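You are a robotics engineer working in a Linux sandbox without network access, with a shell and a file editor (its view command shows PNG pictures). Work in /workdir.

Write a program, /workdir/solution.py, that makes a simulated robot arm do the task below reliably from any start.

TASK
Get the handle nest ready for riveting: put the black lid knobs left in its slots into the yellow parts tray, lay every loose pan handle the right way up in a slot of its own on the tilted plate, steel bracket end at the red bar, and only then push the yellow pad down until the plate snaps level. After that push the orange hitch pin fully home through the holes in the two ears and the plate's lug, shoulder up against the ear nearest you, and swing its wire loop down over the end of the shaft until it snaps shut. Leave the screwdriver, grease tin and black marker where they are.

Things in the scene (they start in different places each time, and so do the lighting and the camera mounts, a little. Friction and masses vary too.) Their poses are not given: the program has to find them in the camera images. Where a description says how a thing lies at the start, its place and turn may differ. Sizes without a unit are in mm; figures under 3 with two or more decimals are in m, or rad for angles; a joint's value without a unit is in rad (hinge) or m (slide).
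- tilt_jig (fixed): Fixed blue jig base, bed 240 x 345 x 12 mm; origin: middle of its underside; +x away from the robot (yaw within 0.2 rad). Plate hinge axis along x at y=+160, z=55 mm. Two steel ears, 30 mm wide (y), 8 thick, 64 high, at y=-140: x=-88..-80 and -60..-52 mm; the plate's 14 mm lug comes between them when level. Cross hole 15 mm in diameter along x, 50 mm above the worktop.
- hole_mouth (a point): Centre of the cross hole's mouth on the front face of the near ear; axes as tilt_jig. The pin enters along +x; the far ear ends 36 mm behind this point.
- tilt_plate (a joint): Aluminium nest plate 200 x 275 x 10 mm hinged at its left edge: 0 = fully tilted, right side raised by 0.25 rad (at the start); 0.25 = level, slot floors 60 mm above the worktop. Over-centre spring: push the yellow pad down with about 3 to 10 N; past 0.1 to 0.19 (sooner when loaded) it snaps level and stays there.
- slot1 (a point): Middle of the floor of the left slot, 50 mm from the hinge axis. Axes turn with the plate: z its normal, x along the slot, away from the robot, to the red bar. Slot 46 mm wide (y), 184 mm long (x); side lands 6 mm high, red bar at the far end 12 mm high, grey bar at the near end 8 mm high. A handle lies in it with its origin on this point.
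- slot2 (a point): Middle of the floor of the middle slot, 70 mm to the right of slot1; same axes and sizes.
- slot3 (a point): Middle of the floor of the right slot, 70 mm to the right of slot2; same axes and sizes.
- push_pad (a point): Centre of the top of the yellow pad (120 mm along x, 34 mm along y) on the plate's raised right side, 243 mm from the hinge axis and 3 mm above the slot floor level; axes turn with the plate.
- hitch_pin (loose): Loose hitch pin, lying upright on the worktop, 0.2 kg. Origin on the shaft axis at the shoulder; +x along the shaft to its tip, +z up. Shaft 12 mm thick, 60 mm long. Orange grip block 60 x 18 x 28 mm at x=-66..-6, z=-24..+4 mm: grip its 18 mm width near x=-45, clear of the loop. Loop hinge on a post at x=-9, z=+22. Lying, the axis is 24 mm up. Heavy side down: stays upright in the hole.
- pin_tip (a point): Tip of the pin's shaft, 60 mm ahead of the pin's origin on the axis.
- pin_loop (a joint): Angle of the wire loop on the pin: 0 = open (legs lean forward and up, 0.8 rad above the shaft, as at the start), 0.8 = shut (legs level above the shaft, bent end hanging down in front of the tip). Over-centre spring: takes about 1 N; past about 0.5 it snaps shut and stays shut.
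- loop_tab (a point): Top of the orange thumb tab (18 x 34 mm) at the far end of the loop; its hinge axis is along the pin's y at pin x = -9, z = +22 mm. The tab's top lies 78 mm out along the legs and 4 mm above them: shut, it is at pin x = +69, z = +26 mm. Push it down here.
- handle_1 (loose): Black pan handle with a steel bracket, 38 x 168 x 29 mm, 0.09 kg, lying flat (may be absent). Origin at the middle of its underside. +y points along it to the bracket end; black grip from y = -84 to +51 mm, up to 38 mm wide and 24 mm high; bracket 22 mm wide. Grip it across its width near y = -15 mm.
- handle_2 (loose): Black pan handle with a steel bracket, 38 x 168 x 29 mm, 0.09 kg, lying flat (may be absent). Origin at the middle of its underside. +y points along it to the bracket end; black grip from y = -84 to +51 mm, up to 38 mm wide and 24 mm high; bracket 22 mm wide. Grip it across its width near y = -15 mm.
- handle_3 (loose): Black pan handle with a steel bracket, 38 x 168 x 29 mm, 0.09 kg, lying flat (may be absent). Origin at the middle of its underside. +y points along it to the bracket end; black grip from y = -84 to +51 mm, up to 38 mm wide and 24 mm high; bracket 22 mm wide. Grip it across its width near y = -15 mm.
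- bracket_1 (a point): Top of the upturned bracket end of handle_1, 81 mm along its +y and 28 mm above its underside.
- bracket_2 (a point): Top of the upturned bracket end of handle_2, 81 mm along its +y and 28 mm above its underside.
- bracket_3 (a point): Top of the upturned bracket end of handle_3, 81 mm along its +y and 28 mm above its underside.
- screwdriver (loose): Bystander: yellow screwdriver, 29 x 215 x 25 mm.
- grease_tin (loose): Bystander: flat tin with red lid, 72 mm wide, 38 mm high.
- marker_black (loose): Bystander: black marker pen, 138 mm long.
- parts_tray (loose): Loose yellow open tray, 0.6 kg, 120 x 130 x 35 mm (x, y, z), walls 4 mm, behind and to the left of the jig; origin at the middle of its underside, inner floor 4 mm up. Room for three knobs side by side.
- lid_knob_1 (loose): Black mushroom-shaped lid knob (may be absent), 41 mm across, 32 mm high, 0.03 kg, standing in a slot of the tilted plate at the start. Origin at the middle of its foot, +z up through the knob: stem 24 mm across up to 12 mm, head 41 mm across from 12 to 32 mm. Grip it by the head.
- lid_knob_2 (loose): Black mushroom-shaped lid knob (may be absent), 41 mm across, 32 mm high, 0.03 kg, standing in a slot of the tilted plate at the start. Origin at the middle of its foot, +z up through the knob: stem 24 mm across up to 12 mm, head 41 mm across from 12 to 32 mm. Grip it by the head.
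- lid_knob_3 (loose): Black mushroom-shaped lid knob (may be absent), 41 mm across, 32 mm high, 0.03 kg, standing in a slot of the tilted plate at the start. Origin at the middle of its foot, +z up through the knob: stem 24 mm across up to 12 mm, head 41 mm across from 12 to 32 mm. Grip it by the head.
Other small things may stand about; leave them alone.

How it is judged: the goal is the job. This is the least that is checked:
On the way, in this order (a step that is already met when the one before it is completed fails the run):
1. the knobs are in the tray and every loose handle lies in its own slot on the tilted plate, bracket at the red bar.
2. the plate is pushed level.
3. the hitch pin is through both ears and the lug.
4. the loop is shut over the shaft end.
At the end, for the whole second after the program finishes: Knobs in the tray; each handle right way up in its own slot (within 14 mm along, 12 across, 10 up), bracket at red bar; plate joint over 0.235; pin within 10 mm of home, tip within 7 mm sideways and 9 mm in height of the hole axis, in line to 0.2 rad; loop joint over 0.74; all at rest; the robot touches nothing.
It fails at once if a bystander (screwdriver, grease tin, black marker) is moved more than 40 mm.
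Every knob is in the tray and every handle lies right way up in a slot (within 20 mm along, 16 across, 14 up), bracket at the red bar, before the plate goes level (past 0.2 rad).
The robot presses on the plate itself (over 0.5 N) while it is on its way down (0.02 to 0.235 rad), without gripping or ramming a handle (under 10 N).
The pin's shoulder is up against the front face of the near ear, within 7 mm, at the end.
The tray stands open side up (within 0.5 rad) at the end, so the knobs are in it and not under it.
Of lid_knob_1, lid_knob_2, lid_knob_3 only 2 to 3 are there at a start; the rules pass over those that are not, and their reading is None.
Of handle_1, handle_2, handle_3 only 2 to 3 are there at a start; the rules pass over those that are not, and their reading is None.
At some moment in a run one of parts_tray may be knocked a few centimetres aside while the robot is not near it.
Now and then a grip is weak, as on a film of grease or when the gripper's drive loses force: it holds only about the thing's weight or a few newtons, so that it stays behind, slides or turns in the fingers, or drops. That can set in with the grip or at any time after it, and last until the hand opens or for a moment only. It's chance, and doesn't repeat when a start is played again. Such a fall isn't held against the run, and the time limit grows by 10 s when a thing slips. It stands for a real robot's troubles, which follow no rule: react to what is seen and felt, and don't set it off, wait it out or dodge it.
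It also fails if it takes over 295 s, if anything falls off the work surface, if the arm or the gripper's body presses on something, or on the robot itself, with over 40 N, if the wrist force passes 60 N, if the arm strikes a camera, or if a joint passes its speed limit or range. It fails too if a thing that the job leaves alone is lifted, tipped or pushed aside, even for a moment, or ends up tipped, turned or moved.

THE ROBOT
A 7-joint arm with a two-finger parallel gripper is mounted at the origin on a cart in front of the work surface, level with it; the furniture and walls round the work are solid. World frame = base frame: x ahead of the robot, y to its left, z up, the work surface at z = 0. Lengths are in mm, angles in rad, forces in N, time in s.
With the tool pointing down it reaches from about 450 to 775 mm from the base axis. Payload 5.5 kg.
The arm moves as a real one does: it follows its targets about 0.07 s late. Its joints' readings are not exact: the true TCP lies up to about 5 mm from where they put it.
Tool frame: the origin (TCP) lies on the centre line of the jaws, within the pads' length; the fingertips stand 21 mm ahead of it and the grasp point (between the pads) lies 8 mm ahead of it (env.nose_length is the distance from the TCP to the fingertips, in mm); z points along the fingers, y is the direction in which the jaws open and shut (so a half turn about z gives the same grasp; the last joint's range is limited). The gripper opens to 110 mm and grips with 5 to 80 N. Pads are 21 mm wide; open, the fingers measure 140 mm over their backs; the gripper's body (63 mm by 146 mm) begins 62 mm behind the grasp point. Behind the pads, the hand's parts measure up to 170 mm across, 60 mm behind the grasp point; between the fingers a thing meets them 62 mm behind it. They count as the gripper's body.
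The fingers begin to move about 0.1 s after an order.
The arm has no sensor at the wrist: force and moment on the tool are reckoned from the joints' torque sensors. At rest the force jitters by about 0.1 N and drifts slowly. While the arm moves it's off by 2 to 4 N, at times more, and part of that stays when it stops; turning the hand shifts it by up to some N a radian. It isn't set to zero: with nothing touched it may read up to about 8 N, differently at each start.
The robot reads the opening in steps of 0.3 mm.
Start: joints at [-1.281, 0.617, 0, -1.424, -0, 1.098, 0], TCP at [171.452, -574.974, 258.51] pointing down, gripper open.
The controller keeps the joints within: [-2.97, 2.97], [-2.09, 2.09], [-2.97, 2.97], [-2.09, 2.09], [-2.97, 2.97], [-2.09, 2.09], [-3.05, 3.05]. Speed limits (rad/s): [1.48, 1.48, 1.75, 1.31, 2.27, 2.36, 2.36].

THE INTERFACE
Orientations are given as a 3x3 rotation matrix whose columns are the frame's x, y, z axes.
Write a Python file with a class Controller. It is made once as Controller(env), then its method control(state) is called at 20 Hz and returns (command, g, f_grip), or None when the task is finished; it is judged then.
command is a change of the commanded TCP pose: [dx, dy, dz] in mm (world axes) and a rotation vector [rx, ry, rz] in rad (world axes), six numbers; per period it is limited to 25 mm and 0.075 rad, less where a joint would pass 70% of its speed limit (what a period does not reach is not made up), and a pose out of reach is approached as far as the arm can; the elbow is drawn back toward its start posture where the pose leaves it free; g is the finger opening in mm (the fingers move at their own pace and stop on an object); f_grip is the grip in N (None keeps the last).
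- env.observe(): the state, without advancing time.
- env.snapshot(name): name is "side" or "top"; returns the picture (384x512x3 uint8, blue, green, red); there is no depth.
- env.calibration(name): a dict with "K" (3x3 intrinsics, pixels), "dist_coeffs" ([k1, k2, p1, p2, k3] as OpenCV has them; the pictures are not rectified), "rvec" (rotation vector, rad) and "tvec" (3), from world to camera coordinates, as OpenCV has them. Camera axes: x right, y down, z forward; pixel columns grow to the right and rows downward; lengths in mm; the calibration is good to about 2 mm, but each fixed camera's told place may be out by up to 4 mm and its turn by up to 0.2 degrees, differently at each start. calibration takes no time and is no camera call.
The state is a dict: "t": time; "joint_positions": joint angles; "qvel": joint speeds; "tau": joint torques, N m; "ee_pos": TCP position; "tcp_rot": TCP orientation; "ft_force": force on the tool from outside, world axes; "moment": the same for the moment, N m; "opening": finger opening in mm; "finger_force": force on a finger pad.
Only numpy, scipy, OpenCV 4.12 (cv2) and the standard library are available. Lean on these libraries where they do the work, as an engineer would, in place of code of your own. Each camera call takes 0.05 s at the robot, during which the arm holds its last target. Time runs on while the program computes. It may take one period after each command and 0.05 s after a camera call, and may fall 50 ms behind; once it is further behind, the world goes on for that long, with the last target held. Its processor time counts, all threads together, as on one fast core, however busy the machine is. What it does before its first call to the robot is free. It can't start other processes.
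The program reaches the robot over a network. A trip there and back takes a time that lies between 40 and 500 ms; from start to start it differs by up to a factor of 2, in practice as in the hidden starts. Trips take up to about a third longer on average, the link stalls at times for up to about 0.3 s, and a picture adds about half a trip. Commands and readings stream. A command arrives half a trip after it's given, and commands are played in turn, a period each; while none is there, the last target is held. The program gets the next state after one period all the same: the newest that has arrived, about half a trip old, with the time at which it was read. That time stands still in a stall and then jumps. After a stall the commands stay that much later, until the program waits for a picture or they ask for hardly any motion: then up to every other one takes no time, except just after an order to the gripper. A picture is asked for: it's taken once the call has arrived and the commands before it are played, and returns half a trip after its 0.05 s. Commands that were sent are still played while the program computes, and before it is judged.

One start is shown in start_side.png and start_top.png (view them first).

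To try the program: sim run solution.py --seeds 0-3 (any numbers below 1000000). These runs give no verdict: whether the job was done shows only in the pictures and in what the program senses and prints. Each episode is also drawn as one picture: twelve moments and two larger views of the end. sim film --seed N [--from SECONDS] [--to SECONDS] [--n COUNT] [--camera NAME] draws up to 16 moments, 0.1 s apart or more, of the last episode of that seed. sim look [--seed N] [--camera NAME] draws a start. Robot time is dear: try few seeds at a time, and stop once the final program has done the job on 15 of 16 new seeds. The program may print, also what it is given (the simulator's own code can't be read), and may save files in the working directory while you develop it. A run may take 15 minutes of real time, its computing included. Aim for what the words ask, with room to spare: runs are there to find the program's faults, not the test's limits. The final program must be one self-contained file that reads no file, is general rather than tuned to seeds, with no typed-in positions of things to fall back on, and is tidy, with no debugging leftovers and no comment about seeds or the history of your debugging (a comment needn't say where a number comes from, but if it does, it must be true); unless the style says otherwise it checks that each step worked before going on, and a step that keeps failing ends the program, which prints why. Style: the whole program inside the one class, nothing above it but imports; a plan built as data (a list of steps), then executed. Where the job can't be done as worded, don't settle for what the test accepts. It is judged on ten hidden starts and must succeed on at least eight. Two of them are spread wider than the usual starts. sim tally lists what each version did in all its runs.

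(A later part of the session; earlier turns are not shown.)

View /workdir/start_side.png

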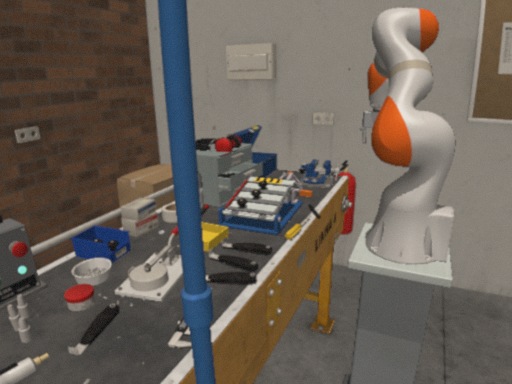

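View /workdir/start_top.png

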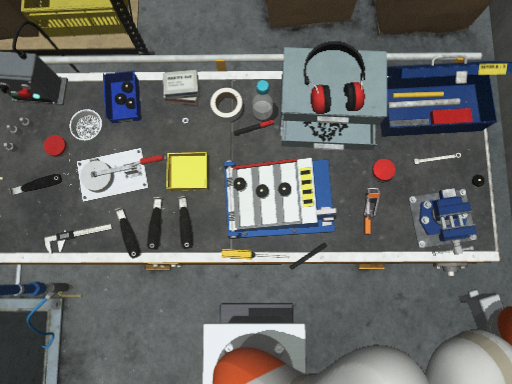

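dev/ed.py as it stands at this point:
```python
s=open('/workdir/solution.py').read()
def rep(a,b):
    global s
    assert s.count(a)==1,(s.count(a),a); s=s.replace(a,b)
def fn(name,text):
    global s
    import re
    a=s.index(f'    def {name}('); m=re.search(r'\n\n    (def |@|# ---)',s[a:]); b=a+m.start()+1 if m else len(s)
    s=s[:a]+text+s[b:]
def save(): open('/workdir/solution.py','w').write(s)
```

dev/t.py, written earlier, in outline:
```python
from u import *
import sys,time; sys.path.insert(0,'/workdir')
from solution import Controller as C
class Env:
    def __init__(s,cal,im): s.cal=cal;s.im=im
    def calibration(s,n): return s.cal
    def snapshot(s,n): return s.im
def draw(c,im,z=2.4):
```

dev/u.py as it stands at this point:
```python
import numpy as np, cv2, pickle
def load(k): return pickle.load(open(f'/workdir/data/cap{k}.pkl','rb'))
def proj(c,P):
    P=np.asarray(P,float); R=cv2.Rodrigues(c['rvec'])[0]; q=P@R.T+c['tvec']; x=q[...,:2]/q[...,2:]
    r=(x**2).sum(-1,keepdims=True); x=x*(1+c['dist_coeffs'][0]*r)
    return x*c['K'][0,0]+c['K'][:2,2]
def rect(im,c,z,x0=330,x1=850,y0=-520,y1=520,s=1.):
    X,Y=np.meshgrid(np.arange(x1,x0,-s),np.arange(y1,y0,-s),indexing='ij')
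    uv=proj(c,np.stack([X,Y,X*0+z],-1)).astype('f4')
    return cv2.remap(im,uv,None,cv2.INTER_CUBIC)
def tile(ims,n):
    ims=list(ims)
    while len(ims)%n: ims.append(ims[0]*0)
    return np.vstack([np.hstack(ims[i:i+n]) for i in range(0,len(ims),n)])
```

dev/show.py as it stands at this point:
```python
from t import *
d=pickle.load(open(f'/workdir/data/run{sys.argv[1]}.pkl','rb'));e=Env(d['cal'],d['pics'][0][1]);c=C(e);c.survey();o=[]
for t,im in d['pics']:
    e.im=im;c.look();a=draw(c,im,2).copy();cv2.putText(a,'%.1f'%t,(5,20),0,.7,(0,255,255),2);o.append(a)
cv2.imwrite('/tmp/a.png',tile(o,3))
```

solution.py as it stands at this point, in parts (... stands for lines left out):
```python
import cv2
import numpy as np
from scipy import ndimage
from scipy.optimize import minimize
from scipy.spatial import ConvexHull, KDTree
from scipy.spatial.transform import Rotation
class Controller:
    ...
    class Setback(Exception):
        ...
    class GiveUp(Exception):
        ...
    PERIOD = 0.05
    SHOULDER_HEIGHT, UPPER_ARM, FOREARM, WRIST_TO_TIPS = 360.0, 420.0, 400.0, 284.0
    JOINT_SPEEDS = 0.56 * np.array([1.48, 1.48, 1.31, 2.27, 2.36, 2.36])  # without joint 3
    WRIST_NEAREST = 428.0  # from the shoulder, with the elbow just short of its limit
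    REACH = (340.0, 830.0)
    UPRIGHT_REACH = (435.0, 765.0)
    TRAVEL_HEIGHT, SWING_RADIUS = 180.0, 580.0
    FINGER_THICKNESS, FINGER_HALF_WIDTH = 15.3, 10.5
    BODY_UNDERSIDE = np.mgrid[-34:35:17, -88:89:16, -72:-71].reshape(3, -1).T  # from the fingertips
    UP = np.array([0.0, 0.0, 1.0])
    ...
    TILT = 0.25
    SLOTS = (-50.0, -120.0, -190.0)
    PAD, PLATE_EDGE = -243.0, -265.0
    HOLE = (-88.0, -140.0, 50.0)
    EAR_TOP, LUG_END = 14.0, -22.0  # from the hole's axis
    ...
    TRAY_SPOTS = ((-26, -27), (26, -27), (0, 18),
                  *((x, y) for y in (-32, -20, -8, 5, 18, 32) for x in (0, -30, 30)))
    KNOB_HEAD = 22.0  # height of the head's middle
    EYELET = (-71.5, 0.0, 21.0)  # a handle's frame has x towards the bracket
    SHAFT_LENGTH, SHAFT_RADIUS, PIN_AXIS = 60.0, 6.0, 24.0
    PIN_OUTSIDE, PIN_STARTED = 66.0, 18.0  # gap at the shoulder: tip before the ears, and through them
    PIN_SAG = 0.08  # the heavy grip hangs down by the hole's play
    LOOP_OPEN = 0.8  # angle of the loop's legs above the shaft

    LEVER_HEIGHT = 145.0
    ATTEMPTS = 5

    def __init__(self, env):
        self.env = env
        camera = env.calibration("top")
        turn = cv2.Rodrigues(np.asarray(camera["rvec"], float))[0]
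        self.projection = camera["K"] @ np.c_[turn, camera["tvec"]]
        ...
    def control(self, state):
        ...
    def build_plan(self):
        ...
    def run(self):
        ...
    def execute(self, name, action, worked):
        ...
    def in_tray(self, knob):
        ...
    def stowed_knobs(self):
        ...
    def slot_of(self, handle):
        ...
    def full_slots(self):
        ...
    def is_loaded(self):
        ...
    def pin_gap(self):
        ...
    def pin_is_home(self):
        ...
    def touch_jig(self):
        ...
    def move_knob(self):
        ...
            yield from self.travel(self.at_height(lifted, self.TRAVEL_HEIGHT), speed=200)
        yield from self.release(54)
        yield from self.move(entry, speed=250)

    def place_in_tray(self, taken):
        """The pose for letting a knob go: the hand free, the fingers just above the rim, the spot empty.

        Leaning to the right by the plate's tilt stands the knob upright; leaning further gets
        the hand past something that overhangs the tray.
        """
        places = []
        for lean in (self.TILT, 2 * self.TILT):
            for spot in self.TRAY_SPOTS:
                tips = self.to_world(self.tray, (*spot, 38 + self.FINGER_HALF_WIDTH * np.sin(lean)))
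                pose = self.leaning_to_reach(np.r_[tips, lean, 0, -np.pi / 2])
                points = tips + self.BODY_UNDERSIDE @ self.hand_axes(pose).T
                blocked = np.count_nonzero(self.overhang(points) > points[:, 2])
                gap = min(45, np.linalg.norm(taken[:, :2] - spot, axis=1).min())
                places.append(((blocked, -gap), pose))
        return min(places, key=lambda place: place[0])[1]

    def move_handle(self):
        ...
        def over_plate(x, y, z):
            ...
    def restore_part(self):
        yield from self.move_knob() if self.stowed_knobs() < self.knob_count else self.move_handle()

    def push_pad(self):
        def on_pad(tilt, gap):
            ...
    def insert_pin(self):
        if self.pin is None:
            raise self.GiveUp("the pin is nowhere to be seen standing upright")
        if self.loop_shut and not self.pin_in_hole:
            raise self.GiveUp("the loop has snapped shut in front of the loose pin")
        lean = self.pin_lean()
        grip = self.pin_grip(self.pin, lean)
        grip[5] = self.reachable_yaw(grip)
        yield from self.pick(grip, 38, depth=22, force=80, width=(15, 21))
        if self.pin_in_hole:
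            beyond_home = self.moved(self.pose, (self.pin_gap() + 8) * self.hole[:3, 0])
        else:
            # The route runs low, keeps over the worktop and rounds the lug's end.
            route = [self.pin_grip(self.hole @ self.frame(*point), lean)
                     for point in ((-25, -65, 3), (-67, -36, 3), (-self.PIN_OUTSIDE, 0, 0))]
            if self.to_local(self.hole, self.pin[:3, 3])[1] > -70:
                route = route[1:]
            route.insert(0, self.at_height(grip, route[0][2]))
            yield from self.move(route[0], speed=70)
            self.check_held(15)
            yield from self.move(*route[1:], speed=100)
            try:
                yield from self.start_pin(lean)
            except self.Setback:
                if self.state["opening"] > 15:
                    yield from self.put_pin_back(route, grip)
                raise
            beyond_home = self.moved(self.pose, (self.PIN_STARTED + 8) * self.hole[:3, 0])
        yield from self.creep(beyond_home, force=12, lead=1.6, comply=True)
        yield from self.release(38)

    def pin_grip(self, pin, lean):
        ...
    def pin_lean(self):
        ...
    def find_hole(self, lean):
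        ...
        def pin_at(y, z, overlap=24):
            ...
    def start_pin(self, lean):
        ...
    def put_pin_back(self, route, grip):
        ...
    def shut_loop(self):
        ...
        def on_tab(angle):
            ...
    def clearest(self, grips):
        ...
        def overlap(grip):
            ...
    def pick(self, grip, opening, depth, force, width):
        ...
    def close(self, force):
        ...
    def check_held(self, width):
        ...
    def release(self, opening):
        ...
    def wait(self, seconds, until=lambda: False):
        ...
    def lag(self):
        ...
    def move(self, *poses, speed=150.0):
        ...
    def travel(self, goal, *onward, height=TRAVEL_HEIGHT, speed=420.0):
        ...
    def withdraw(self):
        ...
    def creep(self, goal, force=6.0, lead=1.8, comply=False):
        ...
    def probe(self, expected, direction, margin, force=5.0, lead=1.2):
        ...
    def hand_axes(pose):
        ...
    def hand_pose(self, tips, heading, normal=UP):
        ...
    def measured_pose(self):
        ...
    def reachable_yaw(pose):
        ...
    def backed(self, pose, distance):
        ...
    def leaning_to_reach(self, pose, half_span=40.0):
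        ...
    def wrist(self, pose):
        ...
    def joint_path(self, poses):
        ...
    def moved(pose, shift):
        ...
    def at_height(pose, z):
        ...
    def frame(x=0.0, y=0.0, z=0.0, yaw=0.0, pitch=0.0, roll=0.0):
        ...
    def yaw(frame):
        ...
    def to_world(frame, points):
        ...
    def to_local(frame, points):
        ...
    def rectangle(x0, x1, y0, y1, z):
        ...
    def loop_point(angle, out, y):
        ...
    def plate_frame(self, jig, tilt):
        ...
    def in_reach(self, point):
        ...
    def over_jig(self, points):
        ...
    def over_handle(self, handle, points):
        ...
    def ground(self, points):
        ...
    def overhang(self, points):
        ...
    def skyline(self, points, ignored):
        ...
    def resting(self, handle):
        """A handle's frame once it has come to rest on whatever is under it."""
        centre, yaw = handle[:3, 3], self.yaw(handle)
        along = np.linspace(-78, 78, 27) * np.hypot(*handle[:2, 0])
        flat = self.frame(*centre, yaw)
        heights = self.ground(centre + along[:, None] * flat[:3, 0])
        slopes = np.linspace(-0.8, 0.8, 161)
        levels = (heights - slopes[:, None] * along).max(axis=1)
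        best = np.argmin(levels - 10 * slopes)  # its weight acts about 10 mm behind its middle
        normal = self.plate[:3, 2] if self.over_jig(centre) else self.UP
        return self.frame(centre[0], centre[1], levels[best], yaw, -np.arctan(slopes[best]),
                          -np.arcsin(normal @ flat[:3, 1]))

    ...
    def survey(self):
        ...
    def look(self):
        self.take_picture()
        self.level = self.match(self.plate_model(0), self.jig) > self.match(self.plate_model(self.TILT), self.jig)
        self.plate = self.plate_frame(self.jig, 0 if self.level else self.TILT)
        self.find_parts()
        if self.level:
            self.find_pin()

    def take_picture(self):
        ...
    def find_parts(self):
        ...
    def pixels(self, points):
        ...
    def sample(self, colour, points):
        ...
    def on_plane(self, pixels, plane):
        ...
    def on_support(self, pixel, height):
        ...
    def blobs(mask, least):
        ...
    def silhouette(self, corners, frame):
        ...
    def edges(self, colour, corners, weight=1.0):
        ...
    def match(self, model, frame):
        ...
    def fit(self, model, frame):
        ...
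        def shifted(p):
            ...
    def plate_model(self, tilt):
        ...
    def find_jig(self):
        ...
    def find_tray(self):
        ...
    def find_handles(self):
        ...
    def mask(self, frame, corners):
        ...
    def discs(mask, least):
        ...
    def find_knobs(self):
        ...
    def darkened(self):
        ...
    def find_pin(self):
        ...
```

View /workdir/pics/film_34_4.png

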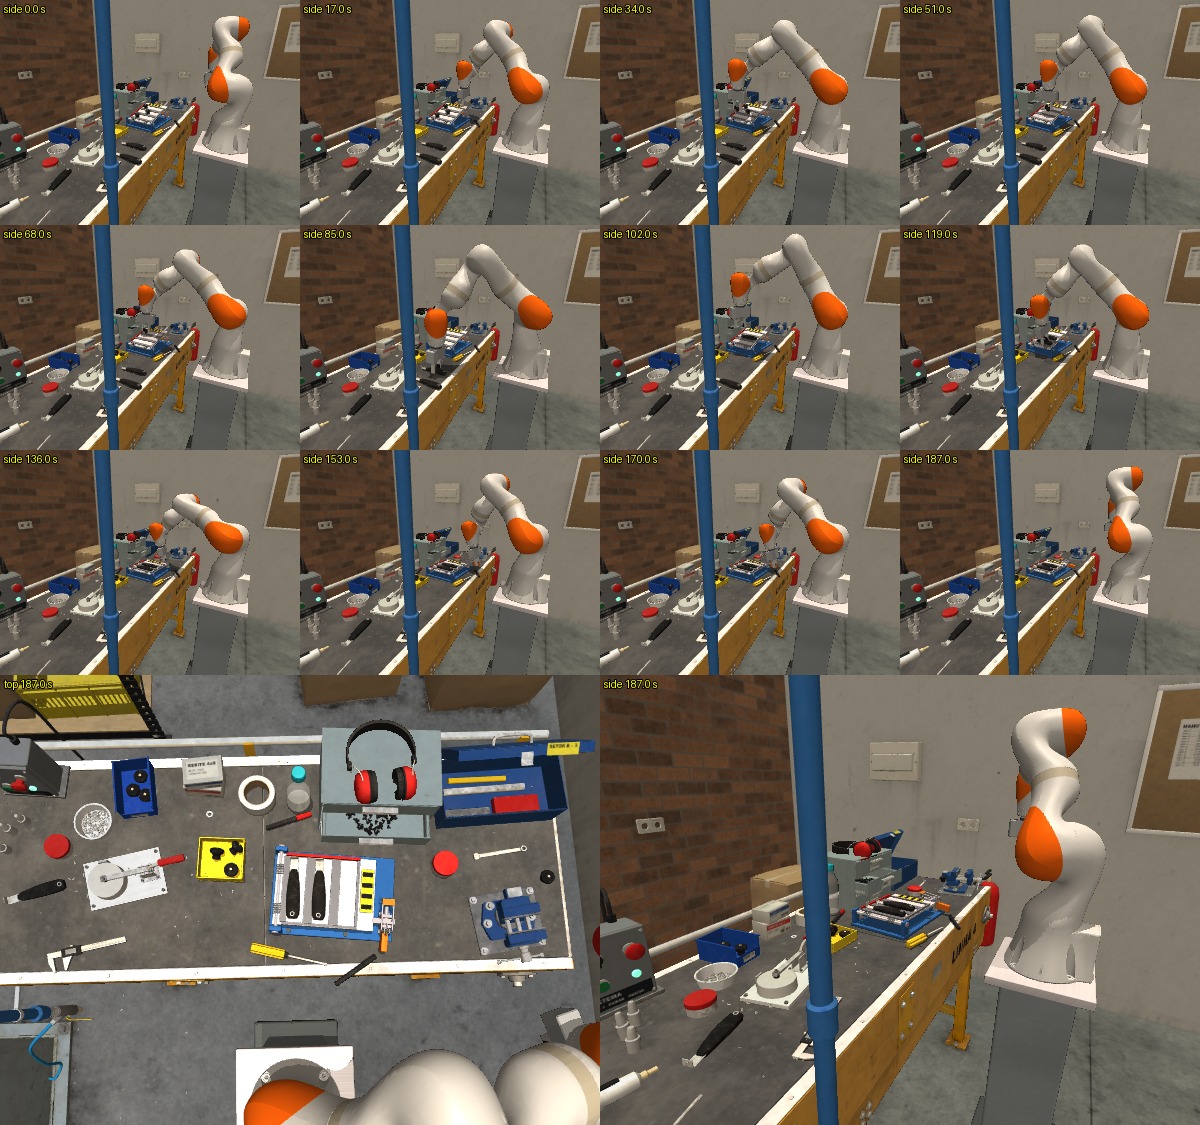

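```bash
cd /workdir/dev; python3 - <<'E'
from ed import *
rep('''        Leaning to the right by the plate's tilt stands the knob upright; leaning further gets
        the hand past something that overhangs the tray.
''','''        If something overhangs the tray, the hand leans to the right to get past it.
''')
rep('for lean in (self.TILT, 2 * self.TILT)','for lean in (0, 0.25, 0.5)')
rep('raise self.GiveUp("the pin is nowhere','raise self.Setback("the pin is nowhere')
rep('''        self.level = self.match(self.plate_model(0), self.jig) > self.match(self.plate_model(self.TILT), self.jig)
''','''        level = self.match(self.plate_model(0), self.jig) > self.match(self.plate_model(self.TILT), self.jig)
        if level and not self.level and not self.is_loaded():
            raise self.GiveUp("the plate went level before it was loaded")
        self.level = level
''')
rep('''        yield from self.move_knob() if self.stowed_knobs() < self.knob_count else self.move_handle()
''','''        action = self.move_knob if self.stowed_knobs() < self.knob_count else self.move_handle
        yield from action()
''')
rep('# its weight acts about 10 mm behind its middle','# its weight is taken to act 10 mm behind its middle')
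rep('    LEVER_HEIGHT = 145.0\n','    LEVER_HEIGHT = 145.0  # allowed for the bench clamp\'s red lever\n')
save()
E
mkdir -p lk; cd lk; time (for s in $(seq 500 539); do sim look --seed $s --camera top; done | tail -2); cd ..
cat > lk.py <<'E'
from t import *
import glob,io,contextlib
d=load(0);ref=d['top'][0];sift=cv2.SIFT_create();k0,d0=sift.detectAndCompute(ref,None);o=[]
class D(C):
    def match(s,m,f):
        r=super().match(m,f)
        if len(m)==1 and m[0][1].shape[1]<100: s.sc.append(round(float(r)))
        return r
for f in sorted(glob.glob('lk/pics/*.png')):
    im=cv2.imread(f);k1,d1=sift.detectAndCompute(im,None);M=[a for a,b in cv2.BFMatcher().knnMatch(d1,d0,k=2) if a.distance<.75*b.distance and 70<k0[a.trainIdx].pt[1]<270]
    H=cv2.findHomography(np.array([k1[m.queryIdx].pt for m in M]),np.array([k0[m.trainIdx].pt for m in M]),cv2.RANSAC,1.5)[0]
    im=cv2.warpPerspective(im,H,(512,384),flags=cv2.INTER_CUBIC);c=D(Env(d['cal']['top'],im));c.sc=[]
    with contextlib.redirect_stdout(io.StringIO()): c.survey()
    a=c.sc;c.sc=[];c.find_pin();p=sorted(np.reshape(c.sc,(-1,2)).min(1).tolist())[-2:]
    print(f[13:],c.knob_count,c.handle_count,c.jig[:2,3].round(),round(c.yaw(c.jig),2),c.tray[:2,3].round(),c.pin is not None and c.pin[:2,3].round(),p,a);o.append(draw(c,im,1.2))
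cv2.imwrite('/tmp/a.png',tile(o,5))
E
python3 lk.py
```

View /tmp/a.png

```text
picture: /workdir/dev/lk/pics/look_43.png
picture: /workdir/dev/lk/pics/look_44.png
10.png 2 2 [ 544. -107.] 0.12 [669. 215.] [ 492. -444.] [0, 80] [150, 18, 32, 174, 94, 134, 112]
11.png 2 3 [ 563. -172.] -0.04 [695. 168.] [ 533. -383.] [0, 80] [73, 1, 57, 32, 40, 132, 115, 152, 105, 150, 118]
12.png 3 3 [ 555. -130.] -0.01 [674. 144.] [ 482. -419.] [29, 86] [65, 191, 94, 83, 22, 108, 0, 76, -3, 158, 94, 185, 104, 66, 65, 135, 7, 89, 4, 78, 7]
13.png 2 3 [ 564. -122.] -0.08 [662. 199.] [ 443. -434.] [0, 68] [141, 100, 108, 95, 130, 102]
14.png 3 2 [ 553. -154.] 0.03 [695. 194.] [ 455. -398.] [10, 82] [35, 133, 115, 206, 103]
15.png 2 2 [ 568. -109.] -0.03 [691. 216.] [ 489. -398.] [15, 81] [62, 121, 1, 48, 72, 27, 77, 9, 44, 34, 51, 70, 16, 51, 148, 15, 80, 20, 95, 98, 41, 34, 43, 41, 37, 44, 43, 44, 44, 42, 50, 48, 50, 51, 46, 40, 43, 33, 88, 0]
16.png 3 2 [556. -72.] 0.09 [650. 240.] [ 456. -397.] [22, 69] [201, 93, 171, 102]
17.png 3 2 [ 558. -102.] -0.06 [646. 236.] [ 506. -344.] [13, 86] [128, 115, 114, 120]
18.png 3 3 [571. -99.] -0.02 [659. 246.] [ 577. -343.] [7, 72] [46, 27, 39, 38, 84, 6, 107, -9, 32, 56, 152, 95, 110, -1, 109, 3, 108, 0, 117, 86, 31, 102, -1, 149, 87, 170, 12, 110, -1]
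19.png 2 3 [ 550. -157.] -0.02 [621. 239.] [ 484. -372.] [8, 59] [140, 92, 118, 91, 116, 93, 113, 70]
20.png 2 3 [564. -97.] 0.11 [647. 235.] [ 544. -364.] [0, 73] [38, 159, 112, 160, 99, 134, 97, 209, 103]
21.png 2 2 [ 544. -107.] -0.01 [667. 240.] [ 483. -433.] [13, 89] [34, 47, 87, 0, 135, 113, 171, 96]
22.png 2 2 [ 567. -108.] -0.08 [624. 210.] [ 455. -433.] [18, 79] [146, 98, 152, 89]
23.png 3 3 [ 561. -152.] 0.06 [673. 221.] [ 499. -405.] [11, 66] [139, 104, 96, 106, 124, 97]
24.png 3 1 [ 560. -172.] -0.02 [644. 133.] [ 482. -411.] [10, 52] [45, 122, 106, 81, 1, 55, 47, 34, 32, 38, 39, 50, 44, 45, 42, 43, 54, 63, 39]
25.png 3 3 [ 559. -102.] -0.05 [678. 176.] [ 458. -380.] [8, 69] [189, 105, 146, 113, 28, 129, 119]
26.png 3 2 [ 556. -173.] -0.1 [681. 169.] [ 438. -401.] [29, 69] [142, 22, 32, 168, 104, 165, 111]
27.png 3 3 [ 548. -169.] -0.07 [648. 133.] [ 516. -428.] [0, 55] [29, 177, 101, 30, 151, 110, 169, 125]
28.png 2 3 [ 562. -106.] 0.02 [686. 203.] [ 437. -425.] [1, 68] [124, 81, 113, 100, 124, 89]
29.png 2 3 [ 552. -105.] -0.06 [692. 177.] [ 547. -351.] [1, 70] [32, 173, 102, 141, 109, 168, 105]
30.png 2 3 [ 562. -120.] -0.1 [671. 243.] [ 489. -363.] [0, 75] [153, 14, 186, 114, 168, 115, 183, 122]
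31.png 3 2 [ 547. -170.] 0.1 [680. 154.] [ 478. -428.] [19, 56] [115, 92, 94, 109]
32.png 3 2 [ 567. -163.] 0.01 [693. 158.] [ 457. -411.] [14, 68] [138, 102, 115, 96]
33.png 2 3 [ 558. -185.] -0.08 [650. 228.] [ 436. -395.] [33, 79] [63, 133, 15, 24, 27, 29, 124, 102, 168, 105, 143, 93]
34.png 2 3 [ 548. -141.] -0.05 [680. 163.] [ 483. -348.] [27, 51] [94, 0, 43, 73, 0, 77, 3, 89, 3, 86, 0, 63, 60, 53, 143, 27, 76, 27, 148, 92, 168, 78, 32, 104, 95, 76, 89]
35.png 2 2 [ 564. -126.] 0.01 [623. 193.] [ 453. -442.] [18, 66] [109, 97, 161, 85]
36.png 3 3 [ 571. -155.] 0.07 [674. 171.] [ 429. -455.] [0, 79] [42, 142, 94, 142, 103, 163, 109]
37.png 2 3 [ 547. -183.] 0.09 [630. 143.] [ 503. -409.] [0, 55] [133, 81, 152, 83, 113, 98]
38.png 2 2 [ 559. -141.] -0.05 [660. 153.] [ 509. -391.] [0, 69] [38, 136, 70, 120, 91]
39.png 3 2 [ 560. -142.] 0.11 [655. 181.] [ 511. -405.] [0, 73] [30, 175, 105, 132, 90]
40.png 3 2 [ 558. -172.] 0.04 [691. 166.] [ 515. -416.] [17, 61] [147, 83, 113, 103]
41.png 3 3 [ 547. -185.] 0.08 [647. 162.] [ 499. -427.] [0, 74] [30, 27, 235, 117, 215, 105, 134, 116]
42.png 2 3 [553. -57.] 0.01 [669. 235.] [ 491. -400.] [18, 58] [150, 92, 127, 98, 95, 102]
43.png 2 2 [532. -44.] -0.12 [653. 236.] [ 486. -444.] [3, 91] [101, 76, 97, 91]
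44.png 2 3 [ 565. -167.] -0.05 [674. 139.] [ 522. -421.] [9, 65] [32, 35, 208, 101, 210, 95, 220, 110]
5.png 3 3 [567. -51.] -0.02 [667. 246.] [ 516. -356.] [0, 68] [129, 95, 116, 89, 159, 80]
6.png 2 4 [ 577. -175.] 0.02 [685. 227.] [ 463. -437.] [27, 80] [30, 55, 55, 49, 100, 9, 86, 19, 29, 183, 64, 194, 80, 153, 88, 63, 80, 1, 102, 4, 74, 12, 52, 60]
7.png 3 3 [564. -77.] -0.01 [694. 210.] [ 534. -361.] [0, 81] [179, 104, 159, 104, 162, 99]
8.png 2 2 [ 562. -144.] 0.0 [699. 186.] [ 476. -361.] [40, 65] [153, 107, 160, 95]
9.png 2 2 [ 543. -136.] 0.05 [664. 172.] [ 481. -420.] [12, 73] [31, 151, 106, 156, 100]

real	2m53.085s
user	0m1.592s
sys	0m0.383s
```

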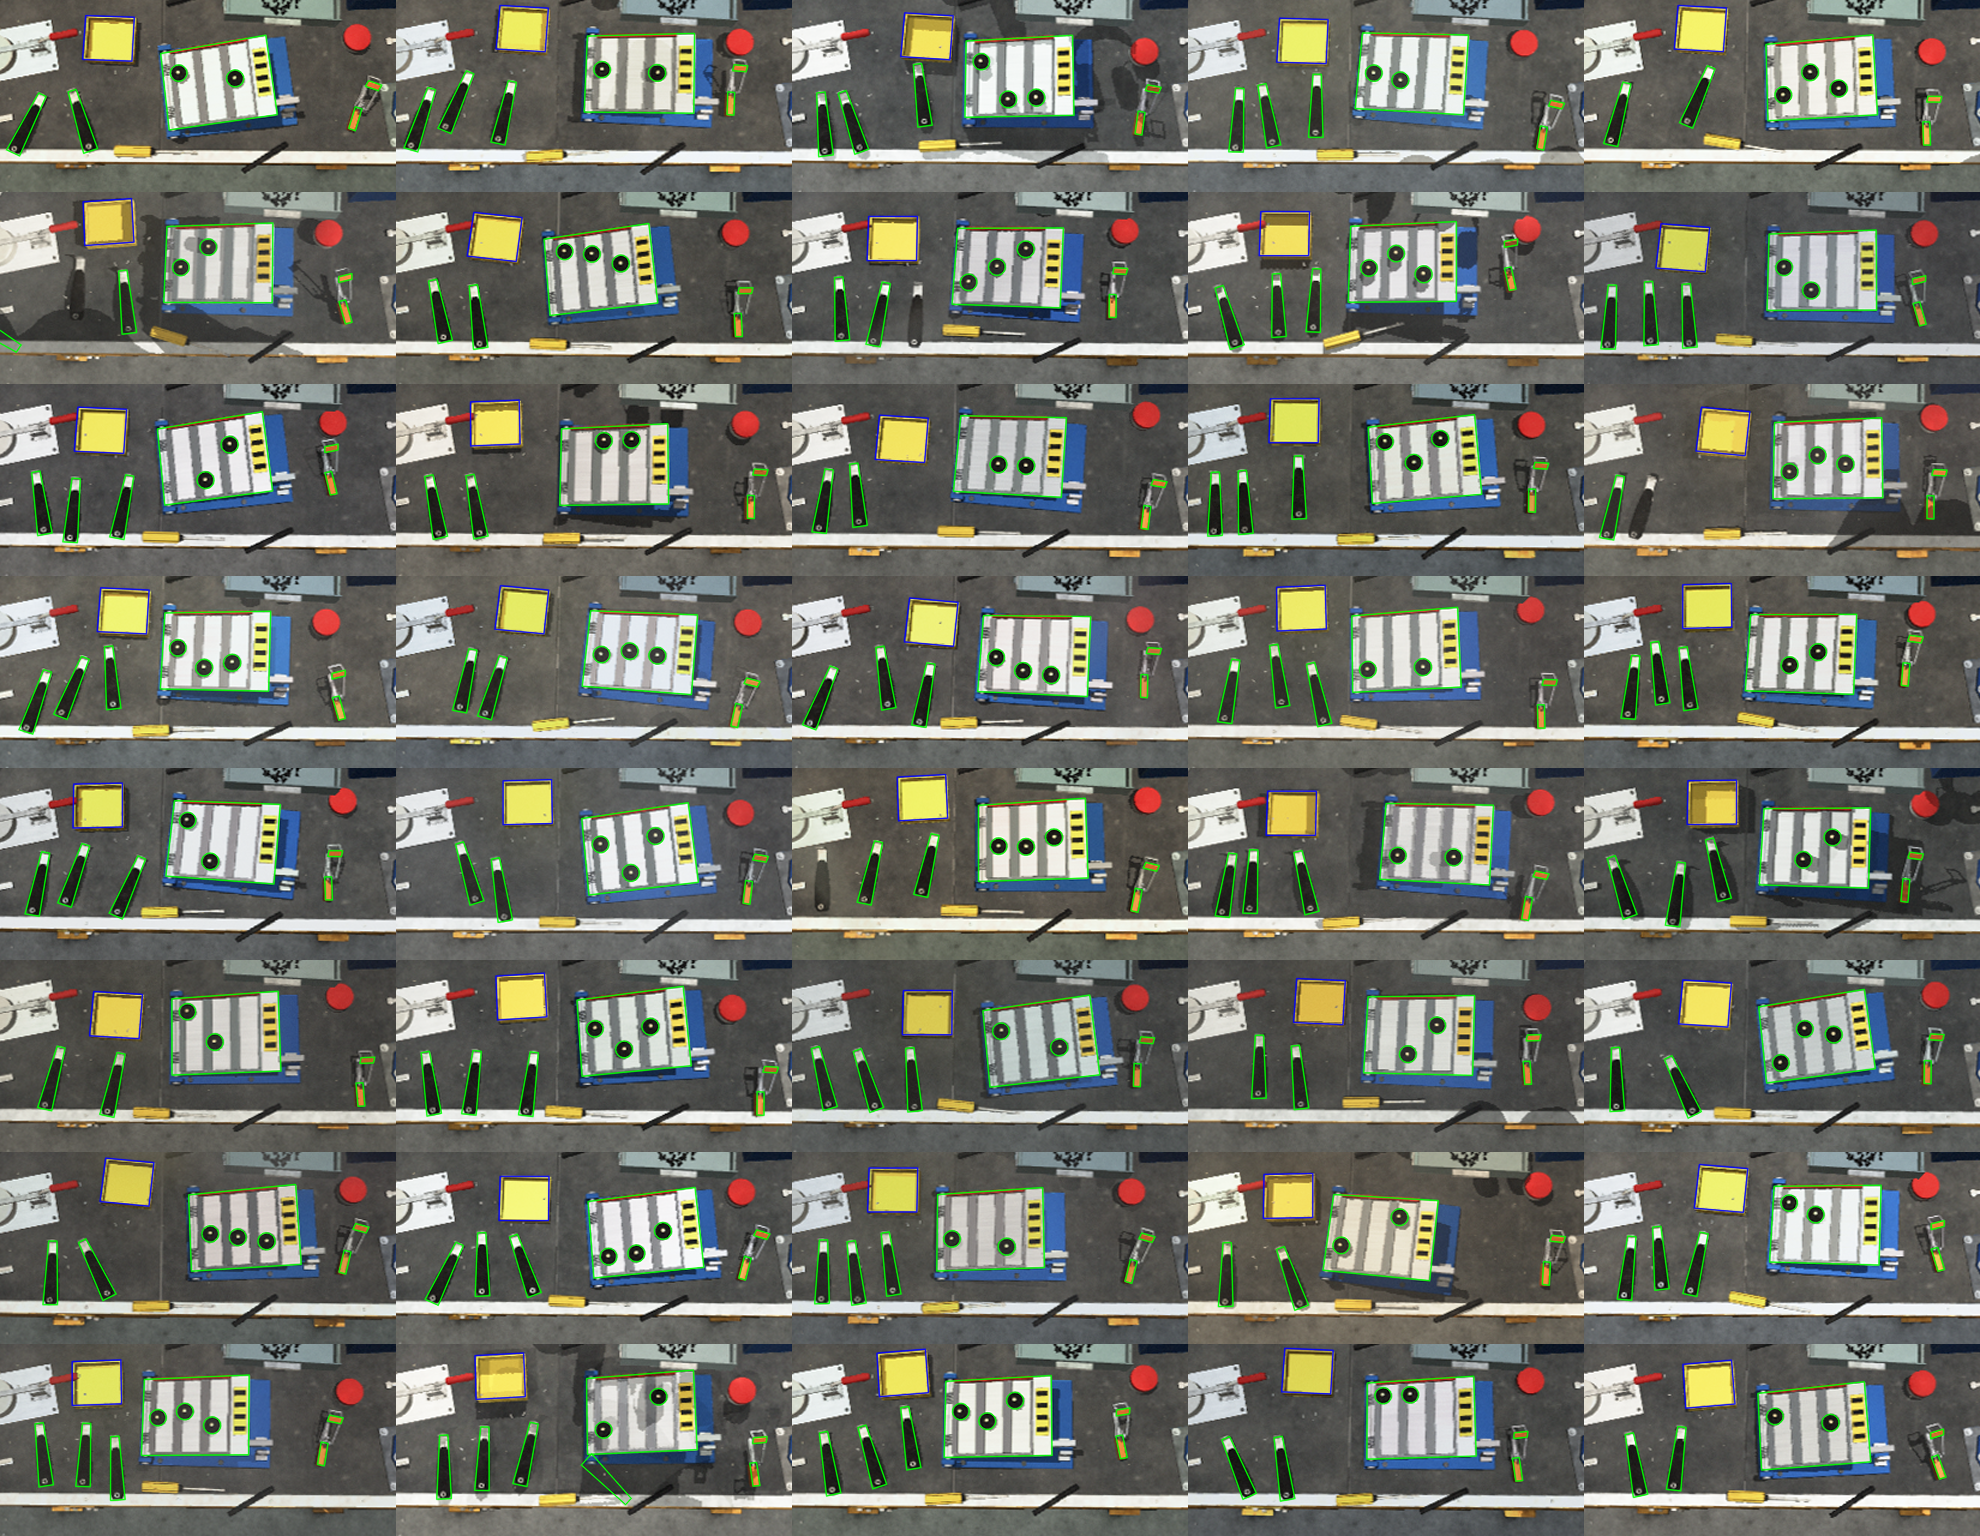

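```bash
cd /workdir/dev; python3 -c "
from u import *
o=[cv2.resize(cv2.imread(f'lk/pics/look_{k}.png')[180:275,85:290],None,fx=4.6,fy=4.6,interpolation=cv2.INTER_CUBIC) for k in (15,17,24,32,6,34)]
cv2.imwrite('/tmp/b.png',((tile(o,2)/255)**.7*255).astype('u1'))"; cd lk; (for s in $(seq 540 599); do sim look --seed $s --camera top; done | tail -1)
```

View /tmp/b.png

```text
picture: /workdir/dev/lk/pics/look_104.png
```

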